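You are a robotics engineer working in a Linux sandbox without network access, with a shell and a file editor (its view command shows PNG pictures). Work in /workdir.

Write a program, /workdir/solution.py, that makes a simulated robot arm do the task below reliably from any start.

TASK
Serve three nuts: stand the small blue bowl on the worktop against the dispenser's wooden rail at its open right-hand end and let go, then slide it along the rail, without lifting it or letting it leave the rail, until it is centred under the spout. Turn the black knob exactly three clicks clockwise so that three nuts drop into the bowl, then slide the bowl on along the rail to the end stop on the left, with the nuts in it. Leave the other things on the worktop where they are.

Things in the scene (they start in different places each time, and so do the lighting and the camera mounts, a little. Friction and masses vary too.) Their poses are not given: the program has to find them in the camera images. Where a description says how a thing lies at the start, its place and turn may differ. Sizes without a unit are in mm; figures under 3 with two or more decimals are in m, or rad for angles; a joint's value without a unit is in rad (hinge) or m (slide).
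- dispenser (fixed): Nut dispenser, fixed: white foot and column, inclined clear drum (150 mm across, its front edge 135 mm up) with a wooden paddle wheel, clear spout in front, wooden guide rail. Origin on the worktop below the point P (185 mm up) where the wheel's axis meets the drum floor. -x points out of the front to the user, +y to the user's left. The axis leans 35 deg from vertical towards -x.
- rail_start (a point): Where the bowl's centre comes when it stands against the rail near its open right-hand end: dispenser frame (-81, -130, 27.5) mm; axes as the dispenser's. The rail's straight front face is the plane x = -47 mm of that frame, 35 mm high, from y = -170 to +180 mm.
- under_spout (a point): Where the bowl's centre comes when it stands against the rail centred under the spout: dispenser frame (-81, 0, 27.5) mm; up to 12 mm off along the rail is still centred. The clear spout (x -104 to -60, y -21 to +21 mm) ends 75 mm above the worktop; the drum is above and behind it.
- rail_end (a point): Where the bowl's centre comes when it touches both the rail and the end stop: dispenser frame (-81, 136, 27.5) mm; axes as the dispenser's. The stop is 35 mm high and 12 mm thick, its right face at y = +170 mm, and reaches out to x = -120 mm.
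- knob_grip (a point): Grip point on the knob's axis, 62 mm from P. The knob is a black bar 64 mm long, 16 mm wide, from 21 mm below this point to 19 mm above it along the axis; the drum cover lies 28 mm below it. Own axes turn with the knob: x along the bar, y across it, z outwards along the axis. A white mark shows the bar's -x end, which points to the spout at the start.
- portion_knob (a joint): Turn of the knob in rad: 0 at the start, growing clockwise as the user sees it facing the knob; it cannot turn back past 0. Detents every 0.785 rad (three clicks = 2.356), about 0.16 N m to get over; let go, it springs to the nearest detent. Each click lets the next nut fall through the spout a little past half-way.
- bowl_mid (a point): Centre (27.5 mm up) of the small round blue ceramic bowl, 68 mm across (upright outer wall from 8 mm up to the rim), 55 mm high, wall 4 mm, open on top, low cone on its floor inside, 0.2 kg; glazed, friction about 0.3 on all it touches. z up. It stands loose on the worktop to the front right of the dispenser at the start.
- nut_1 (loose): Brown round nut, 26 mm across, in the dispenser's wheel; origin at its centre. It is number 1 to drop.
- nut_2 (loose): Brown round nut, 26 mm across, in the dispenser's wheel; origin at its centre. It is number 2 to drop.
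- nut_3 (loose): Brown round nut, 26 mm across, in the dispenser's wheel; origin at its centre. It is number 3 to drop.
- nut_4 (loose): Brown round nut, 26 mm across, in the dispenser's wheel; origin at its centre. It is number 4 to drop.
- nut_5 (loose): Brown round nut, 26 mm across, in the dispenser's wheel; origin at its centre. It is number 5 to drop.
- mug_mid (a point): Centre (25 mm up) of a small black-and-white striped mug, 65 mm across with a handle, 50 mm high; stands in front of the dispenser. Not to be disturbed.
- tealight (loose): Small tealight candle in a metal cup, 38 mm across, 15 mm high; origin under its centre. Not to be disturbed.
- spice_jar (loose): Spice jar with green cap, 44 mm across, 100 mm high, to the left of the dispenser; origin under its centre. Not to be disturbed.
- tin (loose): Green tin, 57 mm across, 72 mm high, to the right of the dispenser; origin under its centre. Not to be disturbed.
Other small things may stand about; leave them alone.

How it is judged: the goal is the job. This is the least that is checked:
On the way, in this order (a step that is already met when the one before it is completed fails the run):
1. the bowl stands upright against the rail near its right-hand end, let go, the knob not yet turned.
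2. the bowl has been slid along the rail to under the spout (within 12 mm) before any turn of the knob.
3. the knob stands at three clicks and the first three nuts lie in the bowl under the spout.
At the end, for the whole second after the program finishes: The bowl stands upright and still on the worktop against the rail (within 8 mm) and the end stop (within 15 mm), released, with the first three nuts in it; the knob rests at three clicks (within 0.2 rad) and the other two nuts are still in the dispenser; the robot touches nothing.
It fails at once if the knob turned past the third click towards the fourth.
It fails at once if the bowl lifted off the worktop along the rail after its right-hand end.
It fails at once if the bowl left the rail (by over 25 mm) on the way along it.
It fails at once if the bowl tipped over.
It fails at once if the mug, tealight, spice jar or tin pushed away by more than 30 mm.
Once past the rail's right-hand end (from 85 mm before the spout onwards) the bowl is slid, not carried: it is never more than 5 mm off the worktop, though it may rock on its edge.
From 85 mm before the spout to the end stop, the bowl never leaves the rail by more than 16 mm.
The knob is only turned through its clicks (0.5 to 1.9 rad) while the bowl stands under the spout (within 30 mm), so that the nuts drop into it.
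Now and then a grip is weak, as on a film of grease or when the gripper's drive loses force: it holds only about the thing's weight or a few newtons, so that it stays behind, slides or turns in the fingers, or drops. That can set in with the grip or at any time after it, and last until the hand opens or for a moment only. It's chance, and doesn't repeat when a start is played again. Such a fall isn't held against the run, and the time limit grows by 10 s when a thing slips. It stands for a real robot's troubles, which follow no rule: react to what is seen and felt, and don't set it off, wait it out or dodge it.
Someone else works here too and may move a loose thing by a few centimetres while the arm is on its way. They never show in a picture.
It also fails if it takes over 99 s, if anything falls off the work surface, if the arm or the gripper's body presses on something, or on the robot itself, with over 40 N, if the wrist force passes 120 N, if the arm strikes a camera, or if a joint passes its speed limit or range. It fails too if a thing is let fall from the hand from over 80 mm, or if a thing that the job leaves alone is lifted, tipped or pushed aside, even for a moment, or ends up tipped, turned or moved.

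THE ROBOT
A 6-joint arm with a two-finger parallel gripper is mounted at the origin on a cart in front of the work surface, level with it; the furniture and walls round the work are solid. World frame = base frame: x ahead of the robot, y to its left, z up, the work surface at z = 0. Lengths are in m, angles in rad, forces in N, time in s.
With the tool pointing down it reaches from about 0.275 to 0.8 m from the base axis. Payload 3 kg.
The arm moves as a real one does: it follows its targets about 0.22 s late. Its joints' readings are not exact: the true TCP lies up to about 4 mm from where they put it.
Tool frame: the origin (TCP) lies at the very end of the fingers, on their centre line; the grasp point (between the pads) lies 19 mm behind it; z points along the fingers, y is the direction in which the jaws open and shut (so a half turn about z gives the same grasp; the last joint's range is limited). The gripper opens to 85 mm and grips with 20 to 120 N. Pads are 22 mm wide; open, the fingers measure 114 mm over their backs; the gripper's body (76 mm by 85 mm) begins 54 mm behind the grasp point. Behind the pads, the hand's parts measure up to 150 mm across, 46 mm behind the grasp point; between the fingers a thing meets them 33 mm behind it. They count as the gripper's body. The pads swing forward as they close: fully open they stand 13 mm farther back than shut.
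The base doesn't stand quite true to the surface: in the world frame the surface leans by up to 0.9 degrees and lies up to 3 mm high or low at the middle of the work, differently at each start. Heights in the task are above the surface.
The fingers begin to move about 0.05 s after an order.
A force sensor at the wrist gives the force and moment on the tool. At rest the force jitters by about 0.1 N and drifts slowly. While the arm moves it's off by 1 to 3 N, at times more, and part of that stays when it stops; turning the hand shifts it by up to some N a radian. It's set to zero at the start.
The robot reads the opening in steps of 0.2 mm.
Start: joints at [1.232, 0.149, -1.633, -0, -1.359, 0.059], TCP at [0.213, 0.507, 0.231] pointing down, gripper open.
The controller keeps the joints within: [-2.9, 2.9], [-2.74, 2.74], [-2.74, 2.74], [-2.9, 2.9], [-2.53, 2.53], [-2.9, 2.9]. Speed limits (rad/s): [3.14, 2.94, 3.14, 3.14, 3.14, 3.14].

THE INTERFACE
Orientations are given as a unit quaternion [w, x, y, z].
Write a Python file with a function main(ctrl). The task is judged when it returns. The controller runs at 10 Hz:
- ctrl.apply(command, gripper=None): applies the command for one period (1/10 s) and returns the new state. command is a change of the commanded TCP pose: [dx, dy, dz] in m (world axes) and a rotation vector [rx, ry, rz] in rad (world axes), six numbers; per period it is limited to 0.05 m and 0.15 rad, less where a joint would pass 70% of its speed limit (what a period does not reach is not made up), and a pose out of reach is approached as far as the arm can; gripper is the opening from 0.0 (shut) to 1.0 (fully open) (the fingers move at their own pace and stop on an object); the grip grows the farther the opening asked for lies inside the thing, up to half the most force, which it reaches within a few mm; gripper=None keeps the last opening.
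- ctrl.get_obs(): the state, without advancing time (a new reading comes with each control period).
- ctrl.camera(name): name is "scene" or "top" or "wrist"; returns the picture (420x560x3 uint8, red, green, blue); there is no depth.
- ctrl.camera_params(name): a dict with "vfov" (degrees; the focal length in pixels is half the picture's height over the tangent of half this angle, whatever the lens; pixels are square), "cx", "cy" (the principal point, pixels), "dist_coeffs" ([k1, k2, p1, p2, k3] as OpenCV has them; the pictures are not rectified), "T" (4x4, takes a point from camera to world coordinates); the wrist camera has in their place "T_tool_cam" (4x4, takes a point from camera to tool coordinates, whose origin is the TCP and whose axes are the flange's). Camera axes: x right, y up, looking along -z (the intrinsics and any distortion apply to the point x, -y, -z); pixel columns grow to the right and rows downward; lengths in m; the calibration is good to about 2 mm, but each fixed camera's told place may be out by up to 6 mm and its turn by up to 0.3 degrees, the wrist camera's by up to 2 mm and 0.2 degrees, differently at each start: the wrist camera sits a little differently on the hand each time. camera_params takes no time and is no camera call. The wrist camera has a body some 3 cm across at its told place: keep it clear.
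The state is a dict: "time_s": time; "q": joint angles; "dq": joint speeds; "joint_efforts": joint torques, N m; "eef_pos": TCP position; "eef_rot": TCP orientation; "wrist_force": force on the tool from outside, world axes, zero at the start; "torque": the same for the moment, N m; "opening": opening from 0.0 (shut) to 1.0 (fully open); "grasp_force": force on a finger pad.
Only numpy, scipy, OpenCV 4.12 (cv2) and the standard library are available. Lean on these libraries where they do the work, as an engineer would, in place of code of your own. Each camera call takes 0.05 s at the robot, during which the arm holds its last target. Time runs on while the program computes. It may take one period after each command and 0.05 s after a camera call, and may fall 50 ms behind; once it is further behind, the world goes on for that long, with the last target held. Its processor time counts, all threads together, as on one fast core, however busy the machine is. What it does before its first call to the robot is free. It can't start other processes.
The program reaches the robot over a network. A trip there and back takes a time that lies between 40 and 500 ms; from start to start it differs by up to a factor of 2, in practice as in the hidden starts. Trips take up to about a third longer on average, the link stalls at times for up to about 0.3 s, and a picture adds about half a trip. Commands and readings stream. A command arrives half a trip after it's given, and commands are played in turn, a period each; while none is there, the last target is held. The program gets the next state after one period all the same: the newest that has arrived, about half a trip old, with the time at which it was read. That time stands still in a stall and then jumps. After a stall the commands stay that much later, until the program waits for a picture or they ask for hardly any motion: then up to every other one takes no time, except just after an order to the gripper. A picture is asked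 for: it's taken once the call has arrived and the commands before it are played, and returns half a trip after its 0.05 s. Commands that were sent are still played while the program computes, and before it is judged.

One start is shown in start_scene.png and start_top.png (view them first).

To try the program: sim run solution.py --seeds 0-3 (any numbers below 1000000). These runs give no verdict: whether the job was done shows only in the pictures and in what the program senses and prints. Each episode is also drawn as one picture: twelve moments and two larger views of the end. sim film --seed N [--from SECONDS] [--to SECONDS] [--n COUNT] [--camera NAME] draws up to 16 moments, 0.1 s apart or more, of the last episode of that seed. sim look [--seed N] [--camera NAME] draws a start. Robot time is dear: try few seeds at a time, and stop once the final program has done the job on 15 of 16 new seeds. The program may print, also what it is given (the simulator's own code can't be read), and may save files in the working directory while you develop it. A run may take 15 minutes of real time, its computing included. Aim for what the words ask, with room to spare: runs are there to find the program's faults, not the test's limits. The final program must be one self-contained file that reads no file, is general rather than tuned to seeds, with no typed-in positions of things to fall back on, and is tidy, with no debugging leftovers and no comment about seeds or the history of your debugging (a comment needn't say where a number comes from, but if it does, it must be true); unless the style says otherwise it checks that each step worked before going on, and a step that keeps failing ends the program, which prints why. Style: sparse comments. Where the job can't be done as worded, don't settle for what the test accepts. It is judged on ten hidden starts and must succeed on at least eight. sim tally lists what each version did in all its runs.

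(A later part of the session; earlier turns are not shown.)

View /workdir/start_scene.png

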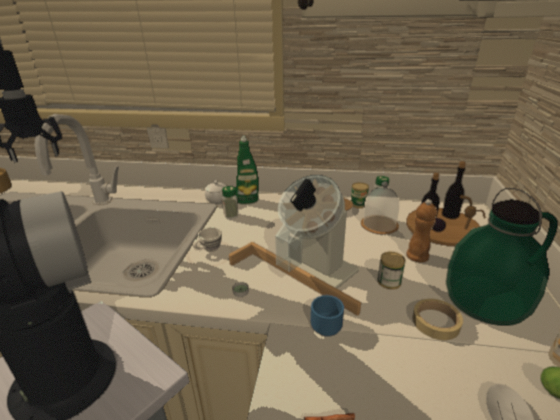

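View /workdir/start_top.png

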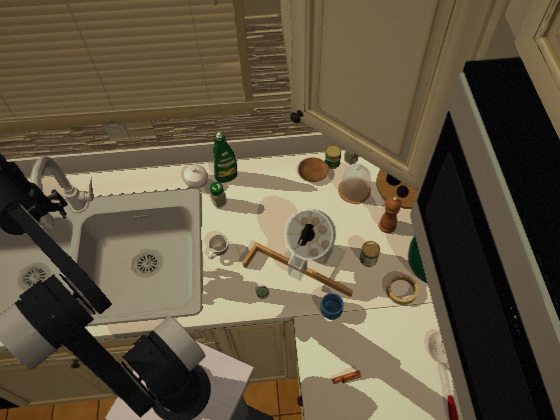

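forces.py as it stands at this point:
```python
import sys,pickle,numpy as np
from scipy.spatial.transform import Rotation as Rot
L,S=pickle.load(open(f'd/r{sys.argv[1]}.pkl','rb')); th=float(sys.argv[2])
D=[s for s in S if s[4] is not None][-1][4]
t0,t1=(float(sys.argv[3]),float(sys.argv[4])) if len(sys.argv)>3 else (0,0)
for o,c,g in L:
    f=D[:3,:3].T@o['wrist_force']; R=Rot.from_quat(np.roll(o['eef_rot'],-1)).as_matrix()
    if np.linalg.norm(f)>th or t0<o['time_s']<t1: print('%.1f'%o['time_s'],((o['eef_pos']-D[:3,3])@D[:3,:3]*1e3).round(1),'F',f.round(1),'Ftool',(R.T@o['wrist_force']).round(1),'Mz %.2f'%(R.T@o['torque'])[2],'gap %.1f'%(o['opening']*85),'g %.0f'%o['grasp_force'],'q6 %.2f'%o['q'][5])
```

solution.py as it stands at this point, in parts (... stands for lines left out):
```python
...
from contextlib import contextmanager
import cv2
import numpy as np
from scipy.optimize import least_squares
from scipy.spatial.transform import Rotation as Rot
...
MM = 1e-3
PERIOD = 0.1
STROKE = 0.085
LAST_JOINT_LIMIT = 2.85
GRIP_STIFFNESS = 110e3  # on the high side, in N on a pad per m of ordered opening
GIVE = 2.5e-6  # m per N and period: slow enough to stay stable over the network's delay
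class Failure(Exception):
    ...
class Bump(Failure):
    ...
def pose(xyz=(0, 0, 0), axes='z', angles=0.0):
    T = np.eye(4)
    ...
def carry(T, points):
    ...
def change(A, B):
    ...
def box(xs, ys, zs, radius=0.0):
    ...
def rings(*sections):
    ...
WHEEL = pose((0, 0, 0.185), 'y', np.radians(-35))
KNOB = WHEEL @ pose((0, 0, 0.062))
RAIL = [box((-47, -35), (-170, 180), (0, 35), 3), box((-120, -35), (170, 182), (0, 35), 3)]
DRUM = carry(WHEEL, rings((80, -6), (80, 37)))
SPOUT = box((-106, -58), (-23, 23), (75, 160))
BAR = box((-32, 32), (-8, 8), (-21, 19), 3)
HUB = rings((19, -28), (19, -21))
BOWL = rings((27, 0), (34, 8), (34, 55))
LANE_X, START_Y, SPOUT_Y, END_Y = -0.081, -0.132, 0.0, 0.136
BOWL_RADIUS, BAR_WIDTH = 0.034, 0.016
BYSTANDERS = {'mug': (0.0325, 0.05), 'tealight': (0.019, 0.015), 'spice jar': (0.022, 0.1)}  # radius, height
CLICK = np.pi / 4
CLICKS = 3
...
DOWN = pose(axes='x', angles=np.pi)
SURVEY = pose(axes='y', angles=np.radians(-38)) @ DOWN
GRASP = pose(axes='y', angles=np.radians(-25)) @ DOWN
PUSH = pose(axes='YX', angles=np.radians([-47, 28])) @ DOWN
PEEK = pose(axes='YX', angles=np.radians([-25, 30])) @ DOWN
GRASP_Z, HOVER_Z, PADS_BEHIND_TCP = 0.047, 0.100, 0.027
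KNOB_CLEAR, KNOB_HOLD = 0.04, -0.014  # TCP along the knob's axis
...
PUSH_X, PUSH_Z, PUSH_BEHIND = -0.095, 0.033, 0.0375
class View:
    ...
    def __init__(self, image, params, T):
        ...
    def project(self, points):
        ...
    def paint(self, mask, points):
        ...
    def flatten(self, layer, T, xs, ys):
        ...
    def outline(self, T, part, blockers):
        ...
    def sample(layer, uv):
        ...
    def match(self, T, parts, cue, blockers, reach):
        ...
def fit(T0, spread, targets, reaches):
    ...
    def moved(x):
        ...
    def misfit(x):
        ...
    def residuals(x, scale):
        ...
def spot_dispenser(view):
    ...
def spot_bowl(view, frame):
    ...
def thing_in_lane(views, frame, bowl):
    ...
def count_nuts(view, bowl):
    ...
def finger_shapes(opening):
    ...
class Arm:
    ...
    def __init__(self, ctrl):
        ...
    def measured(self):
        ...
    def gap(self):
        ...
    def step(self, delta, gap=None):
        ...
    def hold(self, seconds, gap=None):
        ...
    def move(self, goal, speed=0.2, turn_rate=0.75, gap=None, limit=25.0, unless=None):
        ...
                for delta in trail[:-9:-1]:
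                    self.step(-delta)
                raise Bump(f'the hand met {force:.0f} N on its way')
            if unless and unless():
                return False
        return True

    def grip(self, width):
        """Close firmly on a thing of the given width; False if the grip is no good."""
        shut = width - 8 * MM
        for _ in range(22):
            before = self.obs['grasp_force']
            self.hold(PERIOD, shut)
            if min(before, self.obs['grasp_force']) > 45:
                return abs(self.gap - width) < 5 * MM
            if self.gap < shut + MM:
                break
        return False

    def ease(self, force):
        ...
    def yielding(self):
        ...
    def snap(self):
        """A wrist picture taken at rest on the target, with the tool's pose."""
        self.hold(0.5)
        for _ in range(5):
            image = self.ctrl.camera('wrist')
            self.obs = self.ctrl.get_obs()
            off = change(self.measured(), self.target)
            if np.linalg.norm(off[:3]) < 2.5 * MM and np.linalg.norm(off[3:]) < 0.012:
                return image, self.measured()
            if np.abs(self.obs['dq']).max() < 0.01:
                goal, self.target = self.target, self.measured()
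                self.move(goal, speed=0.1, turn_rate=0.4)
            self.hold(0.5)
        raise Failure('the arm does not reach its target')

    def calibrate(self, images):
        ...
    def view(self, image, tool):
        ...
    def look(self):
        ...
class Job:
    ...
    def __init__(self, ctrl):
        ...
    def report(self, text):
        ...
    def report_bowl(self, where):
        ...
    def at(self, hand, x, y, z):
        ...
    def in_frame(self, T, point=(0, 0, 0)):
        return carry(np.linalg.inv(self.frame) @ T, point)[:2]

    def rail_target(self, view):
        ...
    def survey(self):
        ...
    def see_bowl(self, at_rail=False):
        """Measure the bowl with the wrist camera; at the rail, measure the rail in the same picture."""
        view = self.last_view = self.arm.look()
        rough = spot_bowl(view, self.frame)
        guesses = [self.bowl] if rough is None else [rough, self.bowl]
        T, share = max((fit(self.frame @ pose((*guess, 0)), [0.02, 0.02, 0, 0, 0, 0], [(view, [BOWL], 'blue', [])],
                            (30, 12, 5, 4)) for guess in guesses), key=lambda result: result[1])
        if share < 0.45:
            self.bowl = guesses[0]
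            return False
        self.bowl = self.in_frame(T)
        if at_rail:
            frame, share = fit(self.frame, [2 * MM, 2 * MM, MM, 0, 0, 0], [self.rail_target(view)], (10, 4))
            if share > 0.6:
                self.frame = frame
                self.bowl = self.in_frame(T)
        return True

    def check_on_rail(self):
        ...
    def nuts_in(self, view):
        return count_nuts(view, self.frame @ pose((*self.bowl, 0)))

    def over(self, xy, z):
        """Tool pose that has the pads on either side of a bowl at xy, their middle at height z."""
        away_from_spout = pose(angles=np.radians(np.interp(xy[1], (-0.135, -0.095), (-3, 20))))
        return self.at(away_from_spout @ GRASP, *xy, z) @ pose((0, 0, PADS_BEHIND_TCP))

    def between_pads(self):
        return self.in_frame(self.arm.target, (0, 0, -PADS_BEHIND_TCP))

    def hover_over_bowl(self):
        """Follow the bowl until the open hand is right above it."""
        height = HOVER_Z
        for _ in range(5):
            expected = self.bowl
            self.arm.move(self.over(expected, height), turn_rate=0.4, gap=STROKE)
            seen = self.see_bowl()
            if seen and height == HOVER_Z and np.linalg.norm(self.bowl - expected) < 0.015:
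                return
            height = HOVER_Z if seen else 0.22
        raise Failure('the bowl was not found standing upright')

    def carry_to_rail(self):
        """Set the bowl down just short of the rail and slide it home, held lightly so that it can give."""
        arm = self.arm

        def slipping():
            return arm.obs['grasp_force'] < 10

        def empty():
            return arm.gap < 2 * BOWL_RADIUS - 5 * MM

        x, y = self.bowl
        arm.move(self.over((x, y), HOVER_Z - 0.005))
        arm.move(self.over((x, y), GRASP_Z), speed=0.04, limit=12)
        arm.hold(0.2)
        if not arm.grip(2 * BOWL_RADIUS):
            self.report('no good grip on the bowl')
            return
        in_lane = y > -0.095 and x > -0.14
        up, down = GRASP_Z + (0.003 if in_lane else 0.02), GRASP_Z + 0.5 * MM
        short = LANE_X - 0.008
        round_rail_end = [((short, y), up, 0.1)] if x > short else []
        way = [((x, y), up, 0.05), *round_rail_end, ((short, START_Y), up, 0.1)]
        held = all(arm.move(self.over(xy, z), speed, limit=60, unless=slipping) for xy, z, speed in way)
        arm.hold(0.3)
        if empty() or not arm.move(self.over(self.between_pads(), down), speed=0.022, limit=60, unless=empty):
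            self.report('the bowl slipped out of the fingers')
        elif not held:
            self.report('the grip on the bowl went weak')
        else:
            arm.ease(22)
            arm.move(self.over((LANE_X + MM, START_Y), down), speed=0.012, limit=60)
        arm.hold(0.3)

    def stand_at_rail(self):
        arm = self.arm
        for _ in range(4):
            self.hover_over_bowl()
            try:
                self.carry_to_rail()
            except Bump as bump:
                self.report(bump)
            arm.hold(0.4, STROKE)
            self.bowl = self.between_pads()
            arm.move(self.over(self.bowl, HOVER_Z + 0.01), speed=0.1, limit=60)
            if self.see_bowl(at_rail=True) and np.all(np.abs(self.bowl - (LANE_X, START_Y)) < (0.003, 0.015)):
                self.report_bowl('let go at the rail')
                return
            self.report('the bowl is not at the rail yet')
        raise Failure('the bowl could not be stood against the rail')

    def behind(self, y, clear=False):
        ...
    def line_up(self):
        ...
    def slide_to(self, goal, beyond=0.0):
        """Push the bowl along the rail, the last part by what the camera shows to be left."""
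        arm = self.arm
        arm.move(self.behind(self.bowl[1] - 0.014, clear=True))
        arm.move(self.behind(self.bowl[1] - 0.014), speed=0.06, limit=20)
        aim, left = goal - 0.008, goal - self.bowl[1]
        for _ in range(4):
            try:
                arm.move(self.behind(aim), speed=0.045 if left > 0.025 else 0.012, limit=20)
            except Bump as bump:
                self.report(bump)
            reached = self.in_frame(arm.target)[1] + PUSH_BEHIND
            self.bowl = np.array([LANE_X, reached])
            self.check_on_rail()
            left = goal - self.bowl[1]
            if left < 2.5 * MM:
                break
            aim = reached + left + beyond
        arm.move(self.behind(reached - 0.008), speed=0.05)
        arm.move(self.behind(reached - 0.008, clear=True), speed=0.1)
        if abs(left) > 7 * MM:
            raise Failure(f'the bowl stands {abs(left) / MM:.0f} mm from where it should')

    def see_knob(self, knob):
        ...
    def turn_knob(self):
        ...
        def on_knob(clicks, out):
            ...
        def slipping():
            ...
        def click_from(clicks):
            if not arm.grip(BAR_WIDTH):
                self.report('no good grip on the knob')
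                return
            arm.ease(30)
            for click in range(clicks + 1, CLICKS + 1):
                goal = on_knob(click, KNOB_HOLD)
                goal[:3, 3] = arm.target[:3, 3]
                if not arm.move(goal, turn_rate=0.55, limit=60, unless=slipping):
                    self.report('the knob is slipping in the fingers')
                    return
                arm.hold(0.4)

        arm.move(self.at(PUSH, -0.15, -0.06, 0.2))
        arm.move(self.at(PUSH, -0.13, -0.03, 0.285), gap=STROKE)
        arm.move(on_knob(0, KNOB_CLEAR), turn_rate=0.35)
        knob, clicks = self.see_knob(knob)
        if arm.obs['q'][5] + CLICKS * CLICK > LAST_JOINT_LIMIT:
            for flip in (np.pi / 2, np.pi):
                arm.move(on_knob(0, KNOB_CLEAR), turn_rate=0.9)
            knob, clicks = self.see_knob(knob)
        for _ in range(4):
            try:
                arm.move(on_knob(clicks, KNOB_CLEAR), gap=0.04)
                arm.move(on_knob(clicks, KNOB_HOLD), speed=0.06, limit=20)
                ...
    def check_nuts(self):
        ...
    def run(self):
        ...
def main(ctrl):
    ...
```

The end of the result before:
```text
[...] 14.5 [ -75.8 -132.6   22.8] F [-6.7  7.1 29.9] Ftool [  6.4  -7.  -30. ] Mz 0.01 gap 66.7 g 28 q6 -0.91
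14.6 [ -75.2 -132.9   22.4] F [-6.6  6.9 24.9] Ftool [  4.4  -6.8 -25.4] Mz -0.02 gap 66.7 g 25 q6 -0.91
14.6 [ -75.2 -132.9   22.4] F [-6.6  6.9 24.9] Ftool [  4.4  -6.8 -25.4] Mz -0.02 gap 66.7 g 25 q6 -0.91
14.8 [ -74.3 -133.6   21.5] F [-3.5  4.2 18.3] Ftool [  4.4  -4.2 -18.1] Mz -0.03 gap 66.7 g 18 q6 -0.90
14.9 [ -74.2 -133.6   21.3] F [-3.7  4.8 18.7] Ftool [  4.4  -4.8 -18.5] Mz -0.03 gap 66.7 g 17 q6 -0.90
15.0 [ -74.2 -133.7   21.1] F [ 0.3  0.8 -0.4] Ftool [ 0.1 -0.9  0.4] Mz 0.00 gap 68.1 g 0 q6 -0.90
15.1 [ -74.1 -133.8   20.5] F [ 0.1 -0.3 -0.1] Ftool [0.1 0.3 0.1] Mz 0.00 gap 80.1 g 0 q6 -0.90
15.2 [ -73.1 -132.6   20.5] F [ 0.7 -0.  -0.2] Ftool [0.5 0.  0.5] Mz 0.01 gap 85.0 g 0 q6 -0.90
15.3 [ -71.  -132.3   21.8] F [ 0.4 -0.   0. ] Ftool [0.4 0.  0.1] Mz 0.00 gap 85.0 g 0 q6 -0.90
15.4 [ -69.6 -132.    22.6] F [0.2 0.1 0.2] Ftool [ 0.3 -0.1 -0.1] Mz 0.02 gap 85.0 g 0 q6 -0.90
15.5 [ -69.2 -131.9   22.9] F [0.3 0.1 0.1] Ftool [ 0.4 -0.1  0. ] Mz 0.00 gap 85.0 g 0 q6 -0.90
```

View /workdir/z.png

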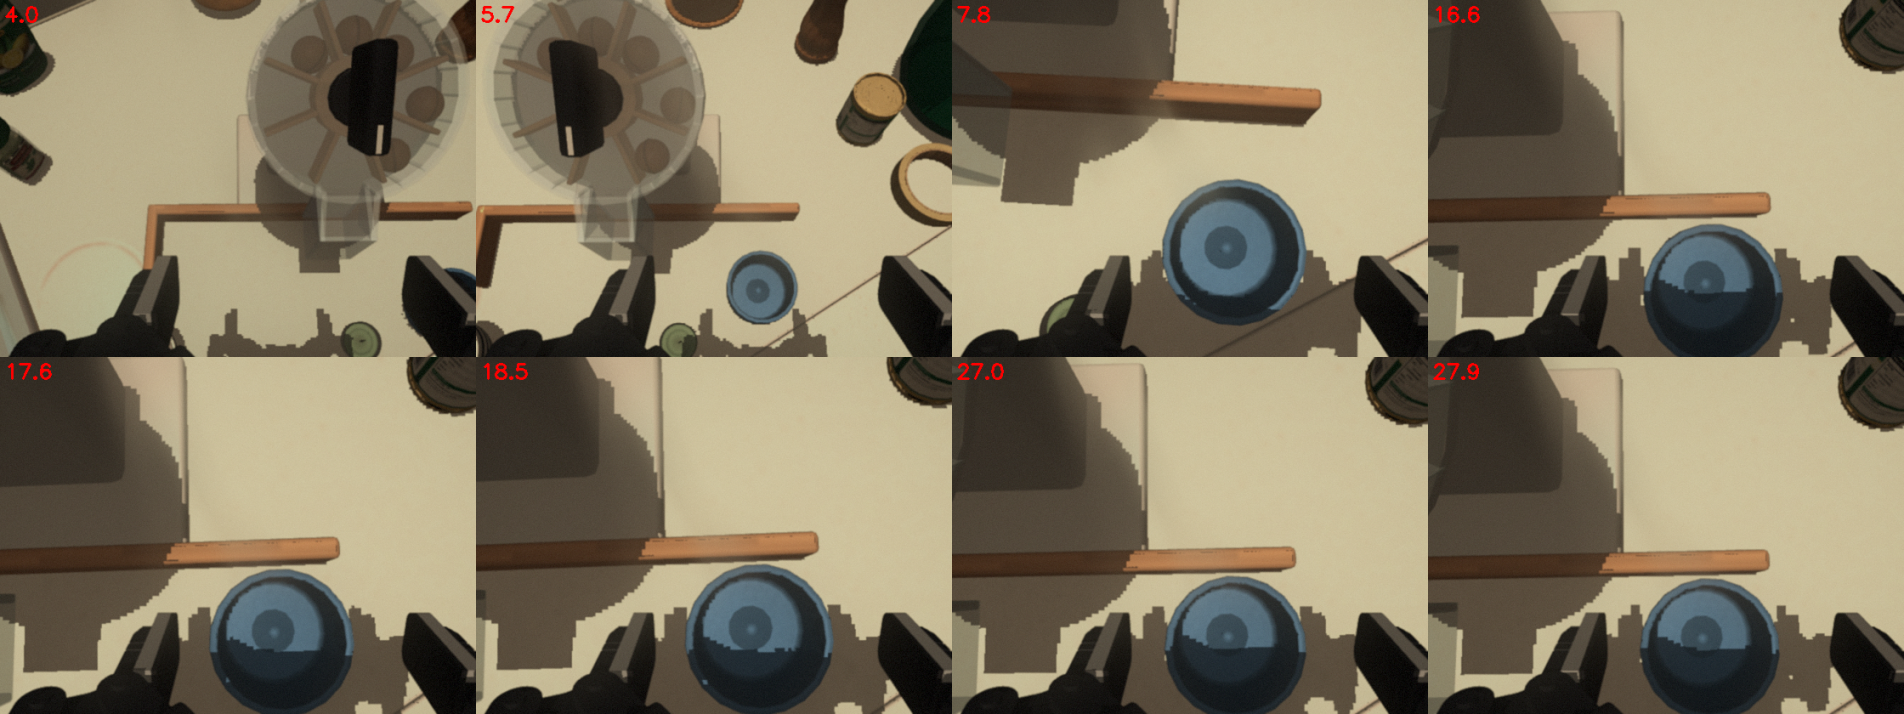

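```bash
cd /workdir; python3 - <<'E'
import pickle,numpy as np
import cv2
for k in (0,2,9,10,11,13,15,16):
    L,S=pickle.load(open(f'd/r{k}.pkl','rb')); D=S[-1][4]
    p=S[0][3]['eef_pos']+np.cumsum([l[1][:3] for l in L],0); t=np.array([l[0]['time_s'] for l in L])
    out=[]
    for s in S[1:]:
        i=np.searchsorted(t,s[3]['time_s'])-1; e=(s[3]['eef_pos']-p[i])@D[:3,:3]*1e3; out.append('(%.1f %.1f %.1f)'%tuple(e))
    print(k,' '.join(out))
for i in range(len(L)):
    if 13.3<t[i]<19 : print('%.1f'%t[i],((p[i]-D[:3,3])@D[:3,:3]*1e3).round(1),((L[i][0]['eef_pos']-p[i])@D[:3,:3]*1e3).round(1),L[i][0]['q'].round(4),L[i][0]['joint_efforts'].round(1))
E
```

```text
0 (-0.3 0.2 -0.4) (0.2 0.5 0.5) (-0.3 -0.1 0.8) (-0.1 0.3 0.2) (0.1 0.3 0.6) (0.1 0.2 0.5) (0.1 0.2 0.5) (-0.4 0.2 1.4) (0.0 0.9 -0.1) (-0.2 0.3 0.7) (0.1 0.2 0.5) (0.1 0.1 0.5) (-0.2 0.1 0.3)
2 (0.1 0.4 1.1) (-0.0 0.6 -0.1) (0.0 0.3 0.9) (1.0 0.2 0.8) (0.1 0.6 0.3) (0.1 0.3 0.6) (0.1 0.2 0.6) (0.1 0.2 0.6) (-0.1 0.0 0.9) (0.2 -0.3 0.4) (-0.2 0.3 0.7) (0.1 0.2 0.6) (0.3 -0.4 0.5) (-0.2 0.1 0.4)
9 (-0.7 0.3 -1.0) (0.3 0.5 0.7) (0.0 0.1 1.0) (0.1 0.4 0.4) (0.1 0.3 0.6) (0.1 0.2 0.5) (0.1 0.2 0.5) (-0.1 0.1 0.9) (0.2 0.6 0.2) (-0.4 0.1 0.8) (0.1 0.1 0.5) (0.1 0.2 0.5)
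10 (0.0 0.4 0.5) (0.2 0.4 0.8) (0.1 0.3 1.1) (-0.0 0.3 0.2) (0.1 0.3 0.6) (0.1 0.2 0.6) (0.1 0.2 0.6) (0.2 0.0 1.4) (0.2 0.3 0.3) (0.2 0.1 0.8) (-0.9 1.4 -0.3) (0.1 0.2 0.6) (0.2 -0.0 0.6) (-0.3 0.1 0.3)
11 (-0.1 0.4 0.4) (0.3 0.4 0.7) (0.4 0.2 1.1) (0.1 0.0 0.3) (0.0 0.2 0.3) (0.2 0.3 0.7) (0.1 0.2 0.5) (0.1 0.2 0.5) (0.3 0.0 1.8) (0.2 0.2 0.4) (0.2 0.1 0.8) (-1.1 1.7 -0.5) (0.1 0.2 0.6) (0.1 0.2 0.5) (-0.1 0.0 0.7)
13 (-0.6 0.1 -0.9) (0.3 0.4 0.7) (0.2 0.6 0.8) (-0.1 0.1 0.1) (0.1 0.2 0.6) (0.1 0.1 0.6) (0.1 0.2 0.6) (0.1 0.2 1.4) (0.1 0.4 0.6) (0.2 0.2 0.3) (0.2 0.2 0.2) (0.3 0.2 1.0) (0.0 0.3 0.7) (0.1 0.2 0.8) (-0.3 -0.1 0.8) (-0.0 0.1 0.4)
15 (-0.6 0.3 -0.9) (0.4 0.5 0.8) (0.2 0.6 0.9) (0.2 0.1 0.5) (-0.1 0.4 0.1) (1.1 -0.7 2.0) (-0.0 0.3 0.1) (0.1 0.3 0.6) (0.1 0.2 0.6) (0.1 0.2 0.6) (-0.1 0.1 0.9) (0.2 0.6 0.1) (0.2 0.1 0.9) (-1.4 1.6 -0.6) (0.1 0.2 0.6) (0.3 -0.6 0.5) (0.2 -0.1 1.5)
16 (-0.0 0.3 0.4) (0.3 0.4 0.8) (0.1 0.3 0.8) (0.0 0.3 0.2) (0.9 -0.1 2.6) (0.1 0.2 0.6) (0.0 0.3 0.2) (0.1 0.2 0.5)
13.4 [ -77.6 -132.    23. ] [1.3 0.4 1.3] [-0.5874  0.1744 -2.0871  0.4367 -0.546  -0.9138] [-7.8 -1.5  6.2  3.5  3.1 -0.7]
13.5 [ -77.6 -132.    23. ] [1.3 0.4 1.3] [-0.5874  0.1744 -2.0871  0.4367 -0.546  -0.9138] [-9.1 -1.5  4.8  3.5  3.1 -0.7]
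13.6 [ -77.6 -132.    23. ] [1.2 0.4 1.2] [-0.5874  0.1744 -2.0873  0.4367 -0.546  -0.9138] [-10.3  -1.5   5.3   3.5   3.1  -0.8]
13.7 [ -77.6 -132.    23. ] [0.7 0.7 0.8] [-0.5874  0.1743 -2.0883  0.4367 -0.5459 -0.9138] [-11.6  -1.5   5.8   3.4   2.9  -0.7]
13.8 [ -77.2 -132.    23. ] [0.4 0.7 0.8] [-0.5874  0.1743 -2.0883  0.4367 -0.5457 -0.9138] [-13.2  -1.5   5.5   3.5   2.9  -0.7]
13.9 [ -76.2 -132.    23. ] [-0.6  0.7  0.7] [-0.5874  0.1743 -2.0884  0.4367 -0.5457 -0.9138] [-14.4  -1.5   5.3   3.5   2.9  -0.7]
14.0 [ -74.8 -132.    23. ] [-2.1  0.7  0.8] [-0.5874  0.1743 -2.0883  0.4367 -0.5457 -0.9138] [-15.2  -0.6   5.4   3.5   2.9  -0.7]
14.1 [ -73.1 -132.    23. ] [-4.   0.3  0.7] [-0.5882  0.1743 -2.0884  0.4367 -0.5457 -0.9138] [-11.6   4.5   7.8   3.2   2.9  -0.5]
14.2 [ -71.3 -132.    23. ] [-5.7  0.3  0.6] [-0.5883  0.1747 -2.0881  0.4368 -0.5456 -0.9138] [-9.3  7.8 12.3  2.6  2.9  0.1]
14.3 [ -69.9 -132.    23. ] [-7.1  0.3  0.5] [-0.5883  0.1751 -2.0879  0.4367 -0.5457 -0.9135] [-4.5 17.8 17.4  1.7  3.1  0.8]
14.4 [ -68.9 -132.    23. ] [-7.6 -0.   0.3] [-0.5882  0.1771 -2.0861  0.4367 -0.5458 -0.9106] [ 0.5 16.1 19.   0.7  3.2  0.8]
14.5 [ -68.6 -132.    23. ] [-7.2 -0.5 -0.2] [-0.5882  0.1803 -2.0834  0.4368 -0.5458 -0.9076] [ 5.3 12.5 19.8 -0.3  3.4  0.8]
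14.6 [ -68.6 -132.    23. ] [-6.6 -0.9 -0.6] [-0.5882  0.1831 -2.0811  0.4368 -0.5458 -0.9053] [ 8.7 10.2 20.5 -1.2  3.6  0.8]
14.6 [ -68.6 -132.    23. ] [-6.6 -0.9 -0.6] [-0.5882  0.1831 -2.0811  0.4368 -0.5458 -0.9053] [ 8.7 10.2 20.5 -1.2  3.6  0.8]
14.8 [ -68.6 -132.    23. ] [-5.7 -1.5 -1.5] [-0.5882  0.188  -2.0774  0.4367 -0.5457 -0.9012] [12.9  6.6 21.8 -2.5  3.7  0.8]
14.9 [ -68.6 -132.    23. ] [-5.6 -1.6 -1.7] [-0.5882  0.1889 -2.0768  0.4367 -0.5458 -0.9005] [13.3  6.4 22.1 -2.7  3.7  0.8]
15.0 [ -68.6 -132.    23. ] [-5.6 -1.7 -1.9] [-0.5883  0.1894 -2.0767  0.4367 -0.5453 -0.9001] [13.4  4.8 22.5 -2.8  3.2  0.8]
15.1 [ -68.6 -132.    23. ] [-5.5 -1.7 -2.5] [-0.5879  0.1907 -2.0767  0.4367 -0.5438 -0.8993] [14.7 -1.6 26.5 -4.3  2.7  0.8]
15.2 [ -68.6 -132.    23. ] [-4.5 -0.5 -2.5] [-0.5842  0.1913 -2.0759  0.4335 -0.5437 -0.8981] [12.5 -1.5 29.1 -3.5  2.7  0.7]
15.3 [ -68.6 -132.    26.1] [-2.4 -0.2 -4.3] [-0.5811  0.1914 -2.0731  0.4318 -0.5438 -0.8975] [12.  -1.  27.  -3.7  2.7  0.8]
15.4 [ -68.6 -132.    34.8] [ -1.    0.1 -12.1] [-0.5789  0.1914 -2.0714  0.4309 -0.5437 -0.897 ] [11.9 -3.8 27.2 -3.8  2.5  0.8]
15.5 [ -68.6 -132.    47.3] [ -0.6   0.2 -24.4] [-0.5779  0.1914 -2.0708  0.4294 -0.5437 -0.8955] [ 12.1 -20.5  27.6  -3.9   1.2   0.8]
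15.6 [ -68.6 -132.    61.2] [ -0.6  -0.1 -37.6] [-0.577   0.1903 -2.0702  0.4239 -0.5451 -0.8888] [ 12.5 -65.6  28.5  -4.3  -3.2   0.8]
15.7 [ -68.6 -132.    73.7] [ -1.3   0.9 -43.3] [-0.5761  0.1758 -2.0691  0.4128 -0.5635 -0.8753] [ 12.5 -64.3  29.7  -4.4  -2.1   0.9]
15.8 [ -68.6 -132.    82.4] [ -0.5   0.6 -40.4] [-0.5752  0.1537 -2.0668  0.3999 -0.5836 -0.8598] [ 12.3 -55.2  29.2  -4.3  -2.3   0.8]
15.9 [ -68.6 -132.    85.5] [  0.5   0.1 -28.2] [-0.5741  0.1253 -2.0629  0.3838 -0.6101 -0.8399] [ 12.2 -46.4  28.7  -4.1  -2.    0.8]
16.0 [ -68.6 -132.    85.5] [  0.8  -0.1 -15.7] [-0.5733  0.1024 -2.059   0.3706 -0.6332 -0.8235] [ 12.  -40.2  28.5  -3.8  -1.7   0.8]
16.1 [ -68.6 -132.    85.5] [ 0.9 -0.1 -7.3] [-0.5727  0.0874 -2.056   0.3619 -0.6491 -0.8125] [ 12.  -36.5  28.1  -3.7  -1.5   0.8]
16.2 [ -68.6 -132.    85.5] [ 0.7 -0.1 -2.2] [-0.5724  0.0781 -2.0541  0.3562 -0.6598 -0.805 ] [ 12.  -37.5  28.5  -3.7  -1.5   0.8]
16.3 [ -68.6 -132.    85.5] [ 0.3  0.1 -0.7] [-0.5723  0.0752 -2.0535  0.354  -0.6642 -0.8019] [ 12.1 -41.1  29.2  -3.6  -1.6   0.8]
16.4 [ -68.6 -132.    85.5] [ 0.   0.3 -0.3] [-0.5723  0.0743 -2.0534  0.353  -0.6662 -0.8005] [ 12.1 -42.9  29.5  -3.7  -1.6   0.8]
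16.7 [ -70.3 -132.6   83. ] [1.8 0.8 2.8] [-0.5722  0.0732 -2.053   0.3524 -0.6675 -0.7996] [ 12.2 -43.1  29.5  -3.7  -1.7   0.8]
16.8 [ -73.6 -133.7   78. ] [5.1 1.9 7.9] [-0.5723  0.0731 -2.053   0.3524 -0.6675 -0.7996] [ 10.6 -42.6  26.7  -3.5  -1.1   0.7]
16.9 [ -75.3 -134.3   75.5] [ 6.8  2.5 10.4] [-0.5722  0.0731 -2.053   0.3523 -0.6675 -0.7996] [  4.5 -38.7  14.8  -2.6   1.9   0.7]
17.0 [ -75.3 -134.3   75.5] [ 7.2  1.8 10.3] [-0.5723  0.0731 -2.0539  0.3523 -0.6634 -0.7996] [ -4.7 -32.    2.2  -0.6   3.6   0.7]
17.1 [ -75.3 -134.3   75.5] [5.8 1.7 7.4] [-0.5722  0.0731 -2.0612  0.3524 -0.6529 -0.7996] [-13.3 -25.1   7.3   1.7   2.6   0.5]
17.2 [ -75.3 -134.3   75.5] [3.3 2.  4.4] [-0.5735  0.0731 -2.0675  0.3524 -0.6484 -0.7996] [-12.4 -18.8   8.7   3.8   3.1   0.3]
17.3 [ -75.3 -134.3   75.5] [2.1 1.2 3.4] [-0.5761  0.0731 -2.07    0.3543 -0.6456 -0.7996] [-11.6 -12.7   7.4   3.4   2.9   0.2]
17.4 [ -75.3 -134.3   75.5] [1.6 0.5 3. ] [-0.5782  0.0731 -2.071   0.3561 -0.6443 -0.7996] [-11.5  -6.8   7.    3.4   2.9   0.1]
17.7 [ -75.5 -134.2   74.9] [ 0.9 -0.2  2.9] [-0.5804  0.0736 -2.0722  0.3576 -0.6432 -0.7996] [-11.6   3.4   6.7   3.4   2.9  -0.2]
17.8 [ -76.  -134.2   73.6] [ 1.  -0.1  3.3] [-0.5806  0.0752 -2.0723  0.3578 -0.6431 -0.7996] [-11.6   1.5   6.9   3.4   3.   -0.3]
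17.9 [ -76.2 -134.2   72.9] [0.9 0.  3.1] [-0.5808  0.0766 -2.0724  0.358  -0.6429 -0.7996] [-11.7   2.4   6.8   3.4   3.   -0.5]
18.0 [ -76.2 -134.2   72.9] [0.6 0.1 2.2] [-0.5809  0.0782 -2.0724  0.3581 -0.6427 -0.7996] [-11.6   1.9   6.7   3.5   2.9  -0.7]
18.1 [ -76.2 -134.2   72.9] [0.3 0.2 1.2] [-0.5812  0.0799 -2.0725  0.3583 -0.6425 -0.7996] [-11.6   0.7   6.8   3.5   3.   -0.9]
18.2 [ -76.2 -134.2   72.9] [0.2 0.2 0.8] [-0.5813  0.0807 -2.0725  0.3583 -0.6424 -0.8003] [-11.6   0.6   6.8   3.4   2.9  -0.8]
18.3 [ -76.2 -134.2   72.9] [0.1 0.2 0.6] [-0.5813  0.0811 -2.0725  0.3583 -0.6424 -0.8003] [-11.6   1.1   6.8   3.5   2.9  -0.8]
18.4 [ -76.2 -134.2   72.9] [0.1 0.2 0.6] [-0.5813  0.0811 -2.0725  0.3584 -0.6423 -0.8003] [-11.6   1.4   6.8   3.4   2.9  -1. ]
18.6 [ -76.2 -134.1   71.7] [0.1 0.2 1.8] [-0.5813  0.0812 -2.0725  0.3584 -0.6423 -0.8009] [-11.6   1.4   6.8   3.4   2.9  -0.7]
18.7 [ -76.1 -134.    69.2] [0.1 0.1 4.3] [-0.5813  0.0813 -2.0725  0.3585 -0.6422 -0.8009] [-11.6   2.7   6.6   3.5   3.   -0.8]
18.9 [ -76.1 -134.    67.9] [0.2 0.  5. ] [-0.5813  0.0825 -2.0725  0.3594 -0.6407 -0.8025] [-11.9   4.2   5.4   3.5   3.1  -0.8]
18.9 [ -76.1 -134.    67.1] [ 0.5 -0.1  4.7] [-0.5813  0.0849 -2.0725  0.361  -0.6381 -0.8048] [-12.3   2.6   4.5   3.5   3.   -0.8]
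```

```bash
cd /workdir; python3 - <<'E'
s=open('solution.py').read()
s=s.replace('''    def grip(self, width):''','''    def arrive(self, direction):
        """Wait for sticking joints to catch up along a direction, or for the hand to bear on something there."""
        for _ in range(20):
            lag = (self.target[:3, 3] - self.obs['eef_pos']) @ direction
            if lag < MM or self.obs['wrist_force'] @ direction < -10:
                break
            self.hold(PERIOD)

    def grip(self, width):''')
s=s.replace('''        for _ in range(5):
            image =''','''        for attempt in range(6):
            image =''').replace("            if np.abs(self.obs['dq']).max() < 0.01:","            if attempt >= 2 and np.abs(self.obs['dq']).max() < 0.01:")
s=s.replace('''        return carry(np.linalg.inv(self.frame) @ T, point)[:2]''','''        return carry(np.linalg.inv(self.frame) @ T, point)''')
s=s.replace("self.bowl = self.in_frame(T)","self.bowl = self.in_frame(T)[:2]")
s=s.replace('''    def between_pads(self):
        return self.in_frame(self.arm.target, (0, 0, -PADS_BEHIND_TCP))
''','''    def between_pads(self, tool):
        return self.in_frame(tool, (0, 0, -PADS_BEHIND_TCP))
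''')
s=s.replace("self.bowl = self.between_pads()","self.bowl = self.between_pads(arm.target)[:2]")
i=s.index("        in_lane = y");j=s.index("    def stand_at_rail")
s=s[:i]+'''        held_x, _, down = self.between_pads(arm.measured())
        low = down + 2.5 * MM
        up = low if y > -0.095 and x > -0.14 else down + 0.02  # no lifting along the rail
        short, home = LANE_X - 0.008, LANE_X + held_x - x + 2 * MM
        round_rail_end = [((short, y), up, 0.1)] if x > short else []
        way = [((x, y), up, 0.05), *round_rail_end, ((short, START_Y), up, 0.1)]
        held = all(arm.move(self.over(xy, z), speed, limit=60, unless=slipping) for xy, z, speed in way)
        arm.hold(0.3)
        here = self.between_pads(arm.target)[:2]
        if empty() or not arm.move(self.over(here, low), speed=0.022, limit=60, unless=empty):
            self.report('the bowl slipped out of the fingers')
            return
        if held:
            arm.ease(22)
            here = (home, START_Y)
            arm.move(self.over(here, low), speed=0.012, limit=60)
            arm.arrive(self.frame[:3, 0])
        else:
            self.report('the grip on the bowl went weak')
        arm.move(self.over(here, down - 0.5 * MM), limit=60)
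        arm.arrive(-self.frame[:3, 2])

'''+s[j:]
s=s.replace('"""Set the bowl down just short of the rail and slide it home, held lightly so that it can give."""','"""Bring the bowl to the rail and set it down, held lightly at the end so that it can give."""')
s=s.replace('''speed=0.04, limit=12)
        arm.hold(0.2)''','''speed=0.04, limit=12)
        arm.hold(0.4)''').replace('''speed=0.06, limit=20)
                arm.hold(0.2)''','''speed=0.06, limit=20)
                arm.hold(0.5)''')
open('solution.py','w').write(s)
E
grep -n "in_frame" solution.py; cat solution.py logger.txt > dev.py; sim run dev.py --seeds 2000-2000; python3 forces.py 17 100 12.5 16.8 | cut -c1-100
```

```text
417:    def in_frame(self, T, point=(0, 0, 0)):
459:        self.bowl = self.in_frame(T)[:2]
464:                self.bowl = self.in_frame(T)[:2]
482:        return self.in_frame(tool, (0, 0, -PADS_BEHIND_TCP))
572:            reached = self.in_frame(arm.target)[1] + PUSH_BEHIND
seed 2000: ran (61.73 s, 0.33 s of it while the program computed)
  peaks (forces smoothed over 0.04 s; joint_speed as a share of its limit): {'wrist_N': 39.62, 'joint_speed': 0.42}; upsets: ['bowl was moved 18 mm at 4.8 s']
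  printed:
      5.7 s  dispenser found (97% of its outline fits)
     17.3 s  bowl let go at the rail: 0.8 mm off the rail, -131.7 mm along it
     27.8 s  bowl under the spout: 0.9 mm off the rail, 0.1 mm along it
     42.9 s  knob at 3 clicks
     60.3 s  bowl at the end stop with 3 nuts in view: 0.6 mm off the rail, 136.3 mm along it
    log 17
seed 2000 drawn, picture: /workdir/pics/film_29_2000.png
1 run
12.5 [ -76.7 -133.1   31. ] F [ 0.7 -0.4 -2.3] Ftool [-0.4  0.4  2.4] Mz -0.00 gap 65.8 g 67 q6 -0.9
12.6 [ -76.4 -133.    28.5] F [ 1.1 -0.5 -2.5] Ftool [-0.1  0.5  2.8] Mz 0.01 gap 65.8 g 67 q6 -0.90
12.7 [ -76.3 -132.9   27.4] F [ 0.6 -0.4 -3. ] Ftool [-0.8  0.4  2.9] Mz -0.01 gap 66.3 g 45 q6 -0.9
12.8 [ -76.2 -132.9   27. ] F [ 0.6 -0.5 -2.5] Ftool [-0.5  0.5  2.5] Mz 0.00 gap 66.3 g 45 q6 -0.91
12.9 [ -76.1 -132.9   26.9] F [ 0.5 -0.4 -2.5] Ftool [-0.6  0.4  2.5] Mz 0.00 gap 66.3 g 45 q6 -0.91
13.0 [ -76.1 -132.9   26.8] F [ 0.5 -0.4 -2.6] Ftool [-0.6  0.3  2.6] Mz 0.01 gap 66.3 g 45 q6 -0.91
13.1 [ -76.  -132.9   26.8] F [ 0.5 -0.4 -2.4] Ftool [-0.6  0.4  2.3] Mz 0.00 gap 66.5 g 41 q6 -0.91
13.2 [ -76.  -132.9   26.8] F [ 0.5 -0.4 -2.4] Ftool [-0.5  0.4  2.4] Mz -0.00 gap 66.5 g 37 q6 -0.9
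13.3 [ -76.  -132.8   26.7] F [ 0.5 -0.5 -2.4] Ftool [-0.5  0.5  2.4] Mz -0.00 gap 66.5 g 37 q6 -0.9
13.4 [ -76.  -132.9   26.8] F [ 0.5 -0.4 -2.4] Ftool [-0.5  0.4  2.4] Mz 0.00 gap 66.5 g 37 q6 -0.91
13.5 [ -76.1 -132.8   26.7] F [ 0.6 -0.4 -2.4] Ftool [-0.5  0.4  2.4] Mz 0.00 gap 66.5 g 37 q6 -0.91
13.6 [ -76.  -132.8   26.7] F [ 0.6 -0.5 -2.4] Ftool [-0.5  0.5  2.4] Mz -0.00 gap 66.7 g 32 q6 -0.9
13.7 [ -76.  -132.8   26.7] F [ 0.5 -0.3 -2.5] Ftool [-0.6  0.3  2.4] Mz -0.00 gap 66.7 g 32 q6 -0.9
13.8 [ -76.1 -132.8   26.7] F [ 0.5 -0.4 -2.4] Ftool [-0.6  0.4  2.4] Mz -0.00 gap 66.7 g 32 q6 -0.9
13.9 [ -76.1 -132.8   26.7] F [ 0.9 -0.8 -2.3] Ftool [-0.1  0.8  2.4] Mz 0.01 gap 66.7 g 32 q6 -0.91
14.0 [ -76.7 -132.4   26.1] F [ 0.3 -0.3 -2.4] Ftool [-0.7  0.3  2.3] Mz 0.01 gap 66.7 g 32 q6 -0.91
14.1 [ -76.9 -132.3   25.9] F [ 0.7 -0.3 -2.3] Ftool [-0.4  0.3  2.3] Mz 0.02 gap 66.7 g 32 q6 -0.91
14.2 [ -76.9 -132.3   25.9] F [ 0.7 -0.3 -2. ] Ftool [-0.2  0.3  2.1] Mz -0.00 gap 66.7 g 32 q6 -0.9
14.3 [ -77.2 -132.    25. ] F [ 0.6 -0.5 -2.2] Ftool [-0.4  0.5  2.3] Mz 0.00 gap 66.7 g 32 q6 -0.91
14.4 [ -77.8 -131.6   23.6] F [ 1.  -0.7 -2.2] Ftool [-0.   0.7  2.4] Mz 0.01 gap 66.7 g 32 q6 -0.91
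14.5 [ -77.2 -132.1   23.2] F [ 0.2 -0.2 -2.5] Ftool [-0.9  0.2  2.4] Mz 0.01 gap 66.7 g 32 q6 -0.90
14.6 [ -76.6 -132.5   23.4] F [ 0.5 -0.2 -2.3] Ftool [-0.5  0.2  2.4] Mz 0.00 gap 66.7 g 32 q6 -0.90
14.6 [ -76.6 -132.5   23.4] F [ 0.5 -0.2 -2.3] Ftool [-0.5  0.2  2.4] Mz 0.00 gap 66.7 g 32 q6 -0.90
14.8 [ -70.4 -133.6   25.3] F [ 0.6 -0.5 -2.3] Ftool [-0.4  0.5  2.3] Mz -0.00 gap 66.7 g 32 q6 -0.8
14.9 [ -69.7 -133.2   25. ] F [-8.2 -1.5  0.1] Ftool [-7.4  1.7 -3.6] Mz 0.02 gap 66.7 g 32 q6 -0.89
15.0 [ -69.6 -133.1   24.7] F [-12.4  -1.3   1.8] Ftool [-10.4   1.6  -6.9] Mz 0.00 gap 66.7 g 32 q6
15.1 [ -69.5 -133.    24.4] F [-14.6  -0.7   2.7] Ftool [-12.1   1.   -8.6] Mz -0.01 gap 66.7 g 32 q
15.2 [ -69.6 -133.    24.2] F [-15.5  -0.5   3.2] Ftool [-12.7   0.9  -9.4] Mz -0.01 gap 66.7 g 32 q
15.3 [ -69.5 -133.    24.1] F [-15.8  -0.4   3.3] Ftool [-12.9   0.8  -9.6] Mz -0.02 gap 66.7 g 32 q
15.4 [ -69.6 -133.    23.7] F [-13.7  -0.5   2.7] Ftool [-11.3   0.9  -8.2] Mz 0.00 gap 66.7 g 32 q6
15.5 [ -69.7 -132.9   23. ] F [-18.8   1.7  14.1] Ftool [-11.2  -1.3 -20.7] Mz -0.06 gap 66.7 g 33 q
15.6 [ -69.6 -132.8   22.8] F [-21.7   7.9  20.8] Ftool [-11.2  -7.4 -28.1] Mz -0.21 gap 66.7 g 32 q
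15.7 [ -67.8 -134.1   23.2] F [ 0.  -0.7  0.2] Ftool [ 0.1  0.7 -0.2] Mz 0.01 gap 76.9 g 0 q6 -0.89
15.8 [ -67.  -134.2   23.3] F [ 0.5 -0.4  0.3] Ftool [ 0.6  0.3 -0. ] Mz -0.00 gap 85.0 g 0 q6 -0.89
15.9 [ -66.9 -133.9   23.1] F [ 0.4 -0.1  0.2] Ftool [ 0.5  0.1 -0. ] Mz 0.01 gap 85.0 g 0 q6 -0.89
16.0 [ -66.7 -133.5   23.2] F [ 0.3 -0.1  0.2] Ftool [ 0.3  0.1 -0.1] Mz 0.01 gap 85.0 g 0 q6 -0.89
16.1 [ -66.6 -133.4   23.1] F [ 0.4 -0.1  0.1] Ftool [0.4 0.1 0.1] Mz 0.02 gap 85.0 g 0 q6 -0.89
16.2 [ -66.5 -133.3   23.2] F [ 0.6 -0.5  0.1] Ftool [0.6 0.5 0.1] Mz -0.00 gap 85.0 g 0 q6 -0.89
16.3 [ -67.3 -131.5   25.3] F [ 0.9  0.2 -1.1] Ftool [ 0.4 -0.2  1.3] Mz -0.01 gap 85.0 g 0 q6 -0.88
16.4 [ -67.8 -131.3   32.5] F [ 0.3 -0.2 -0.1] Ftool [0.2 0.2 0.2] Mz -0.00 gap 85.0 g 0 q6 -0.87
16.5 [ -66.5 -132.5   49.8] F [0.7 0.3 0.6] Ftool [ 0.9 -0.3 -0.2] Mz 0.00 gap 85.0 g 0 q6 -0.85
16.6 [ -66.  -132.9   63.3] F [-0.2 -0.8 -0.5] Ftool [-0.4  0.8  0.4] Mz -0.01 gap 85.0 g 0 q6 -0.83
16.7 [ -65.9 -133.    73.9] F [-0.3 -0.6  0.1] Ftool [-0.2  0.6 -0.2] Mz 0.00 gap 85.0 g 0 q6 -0.82
```

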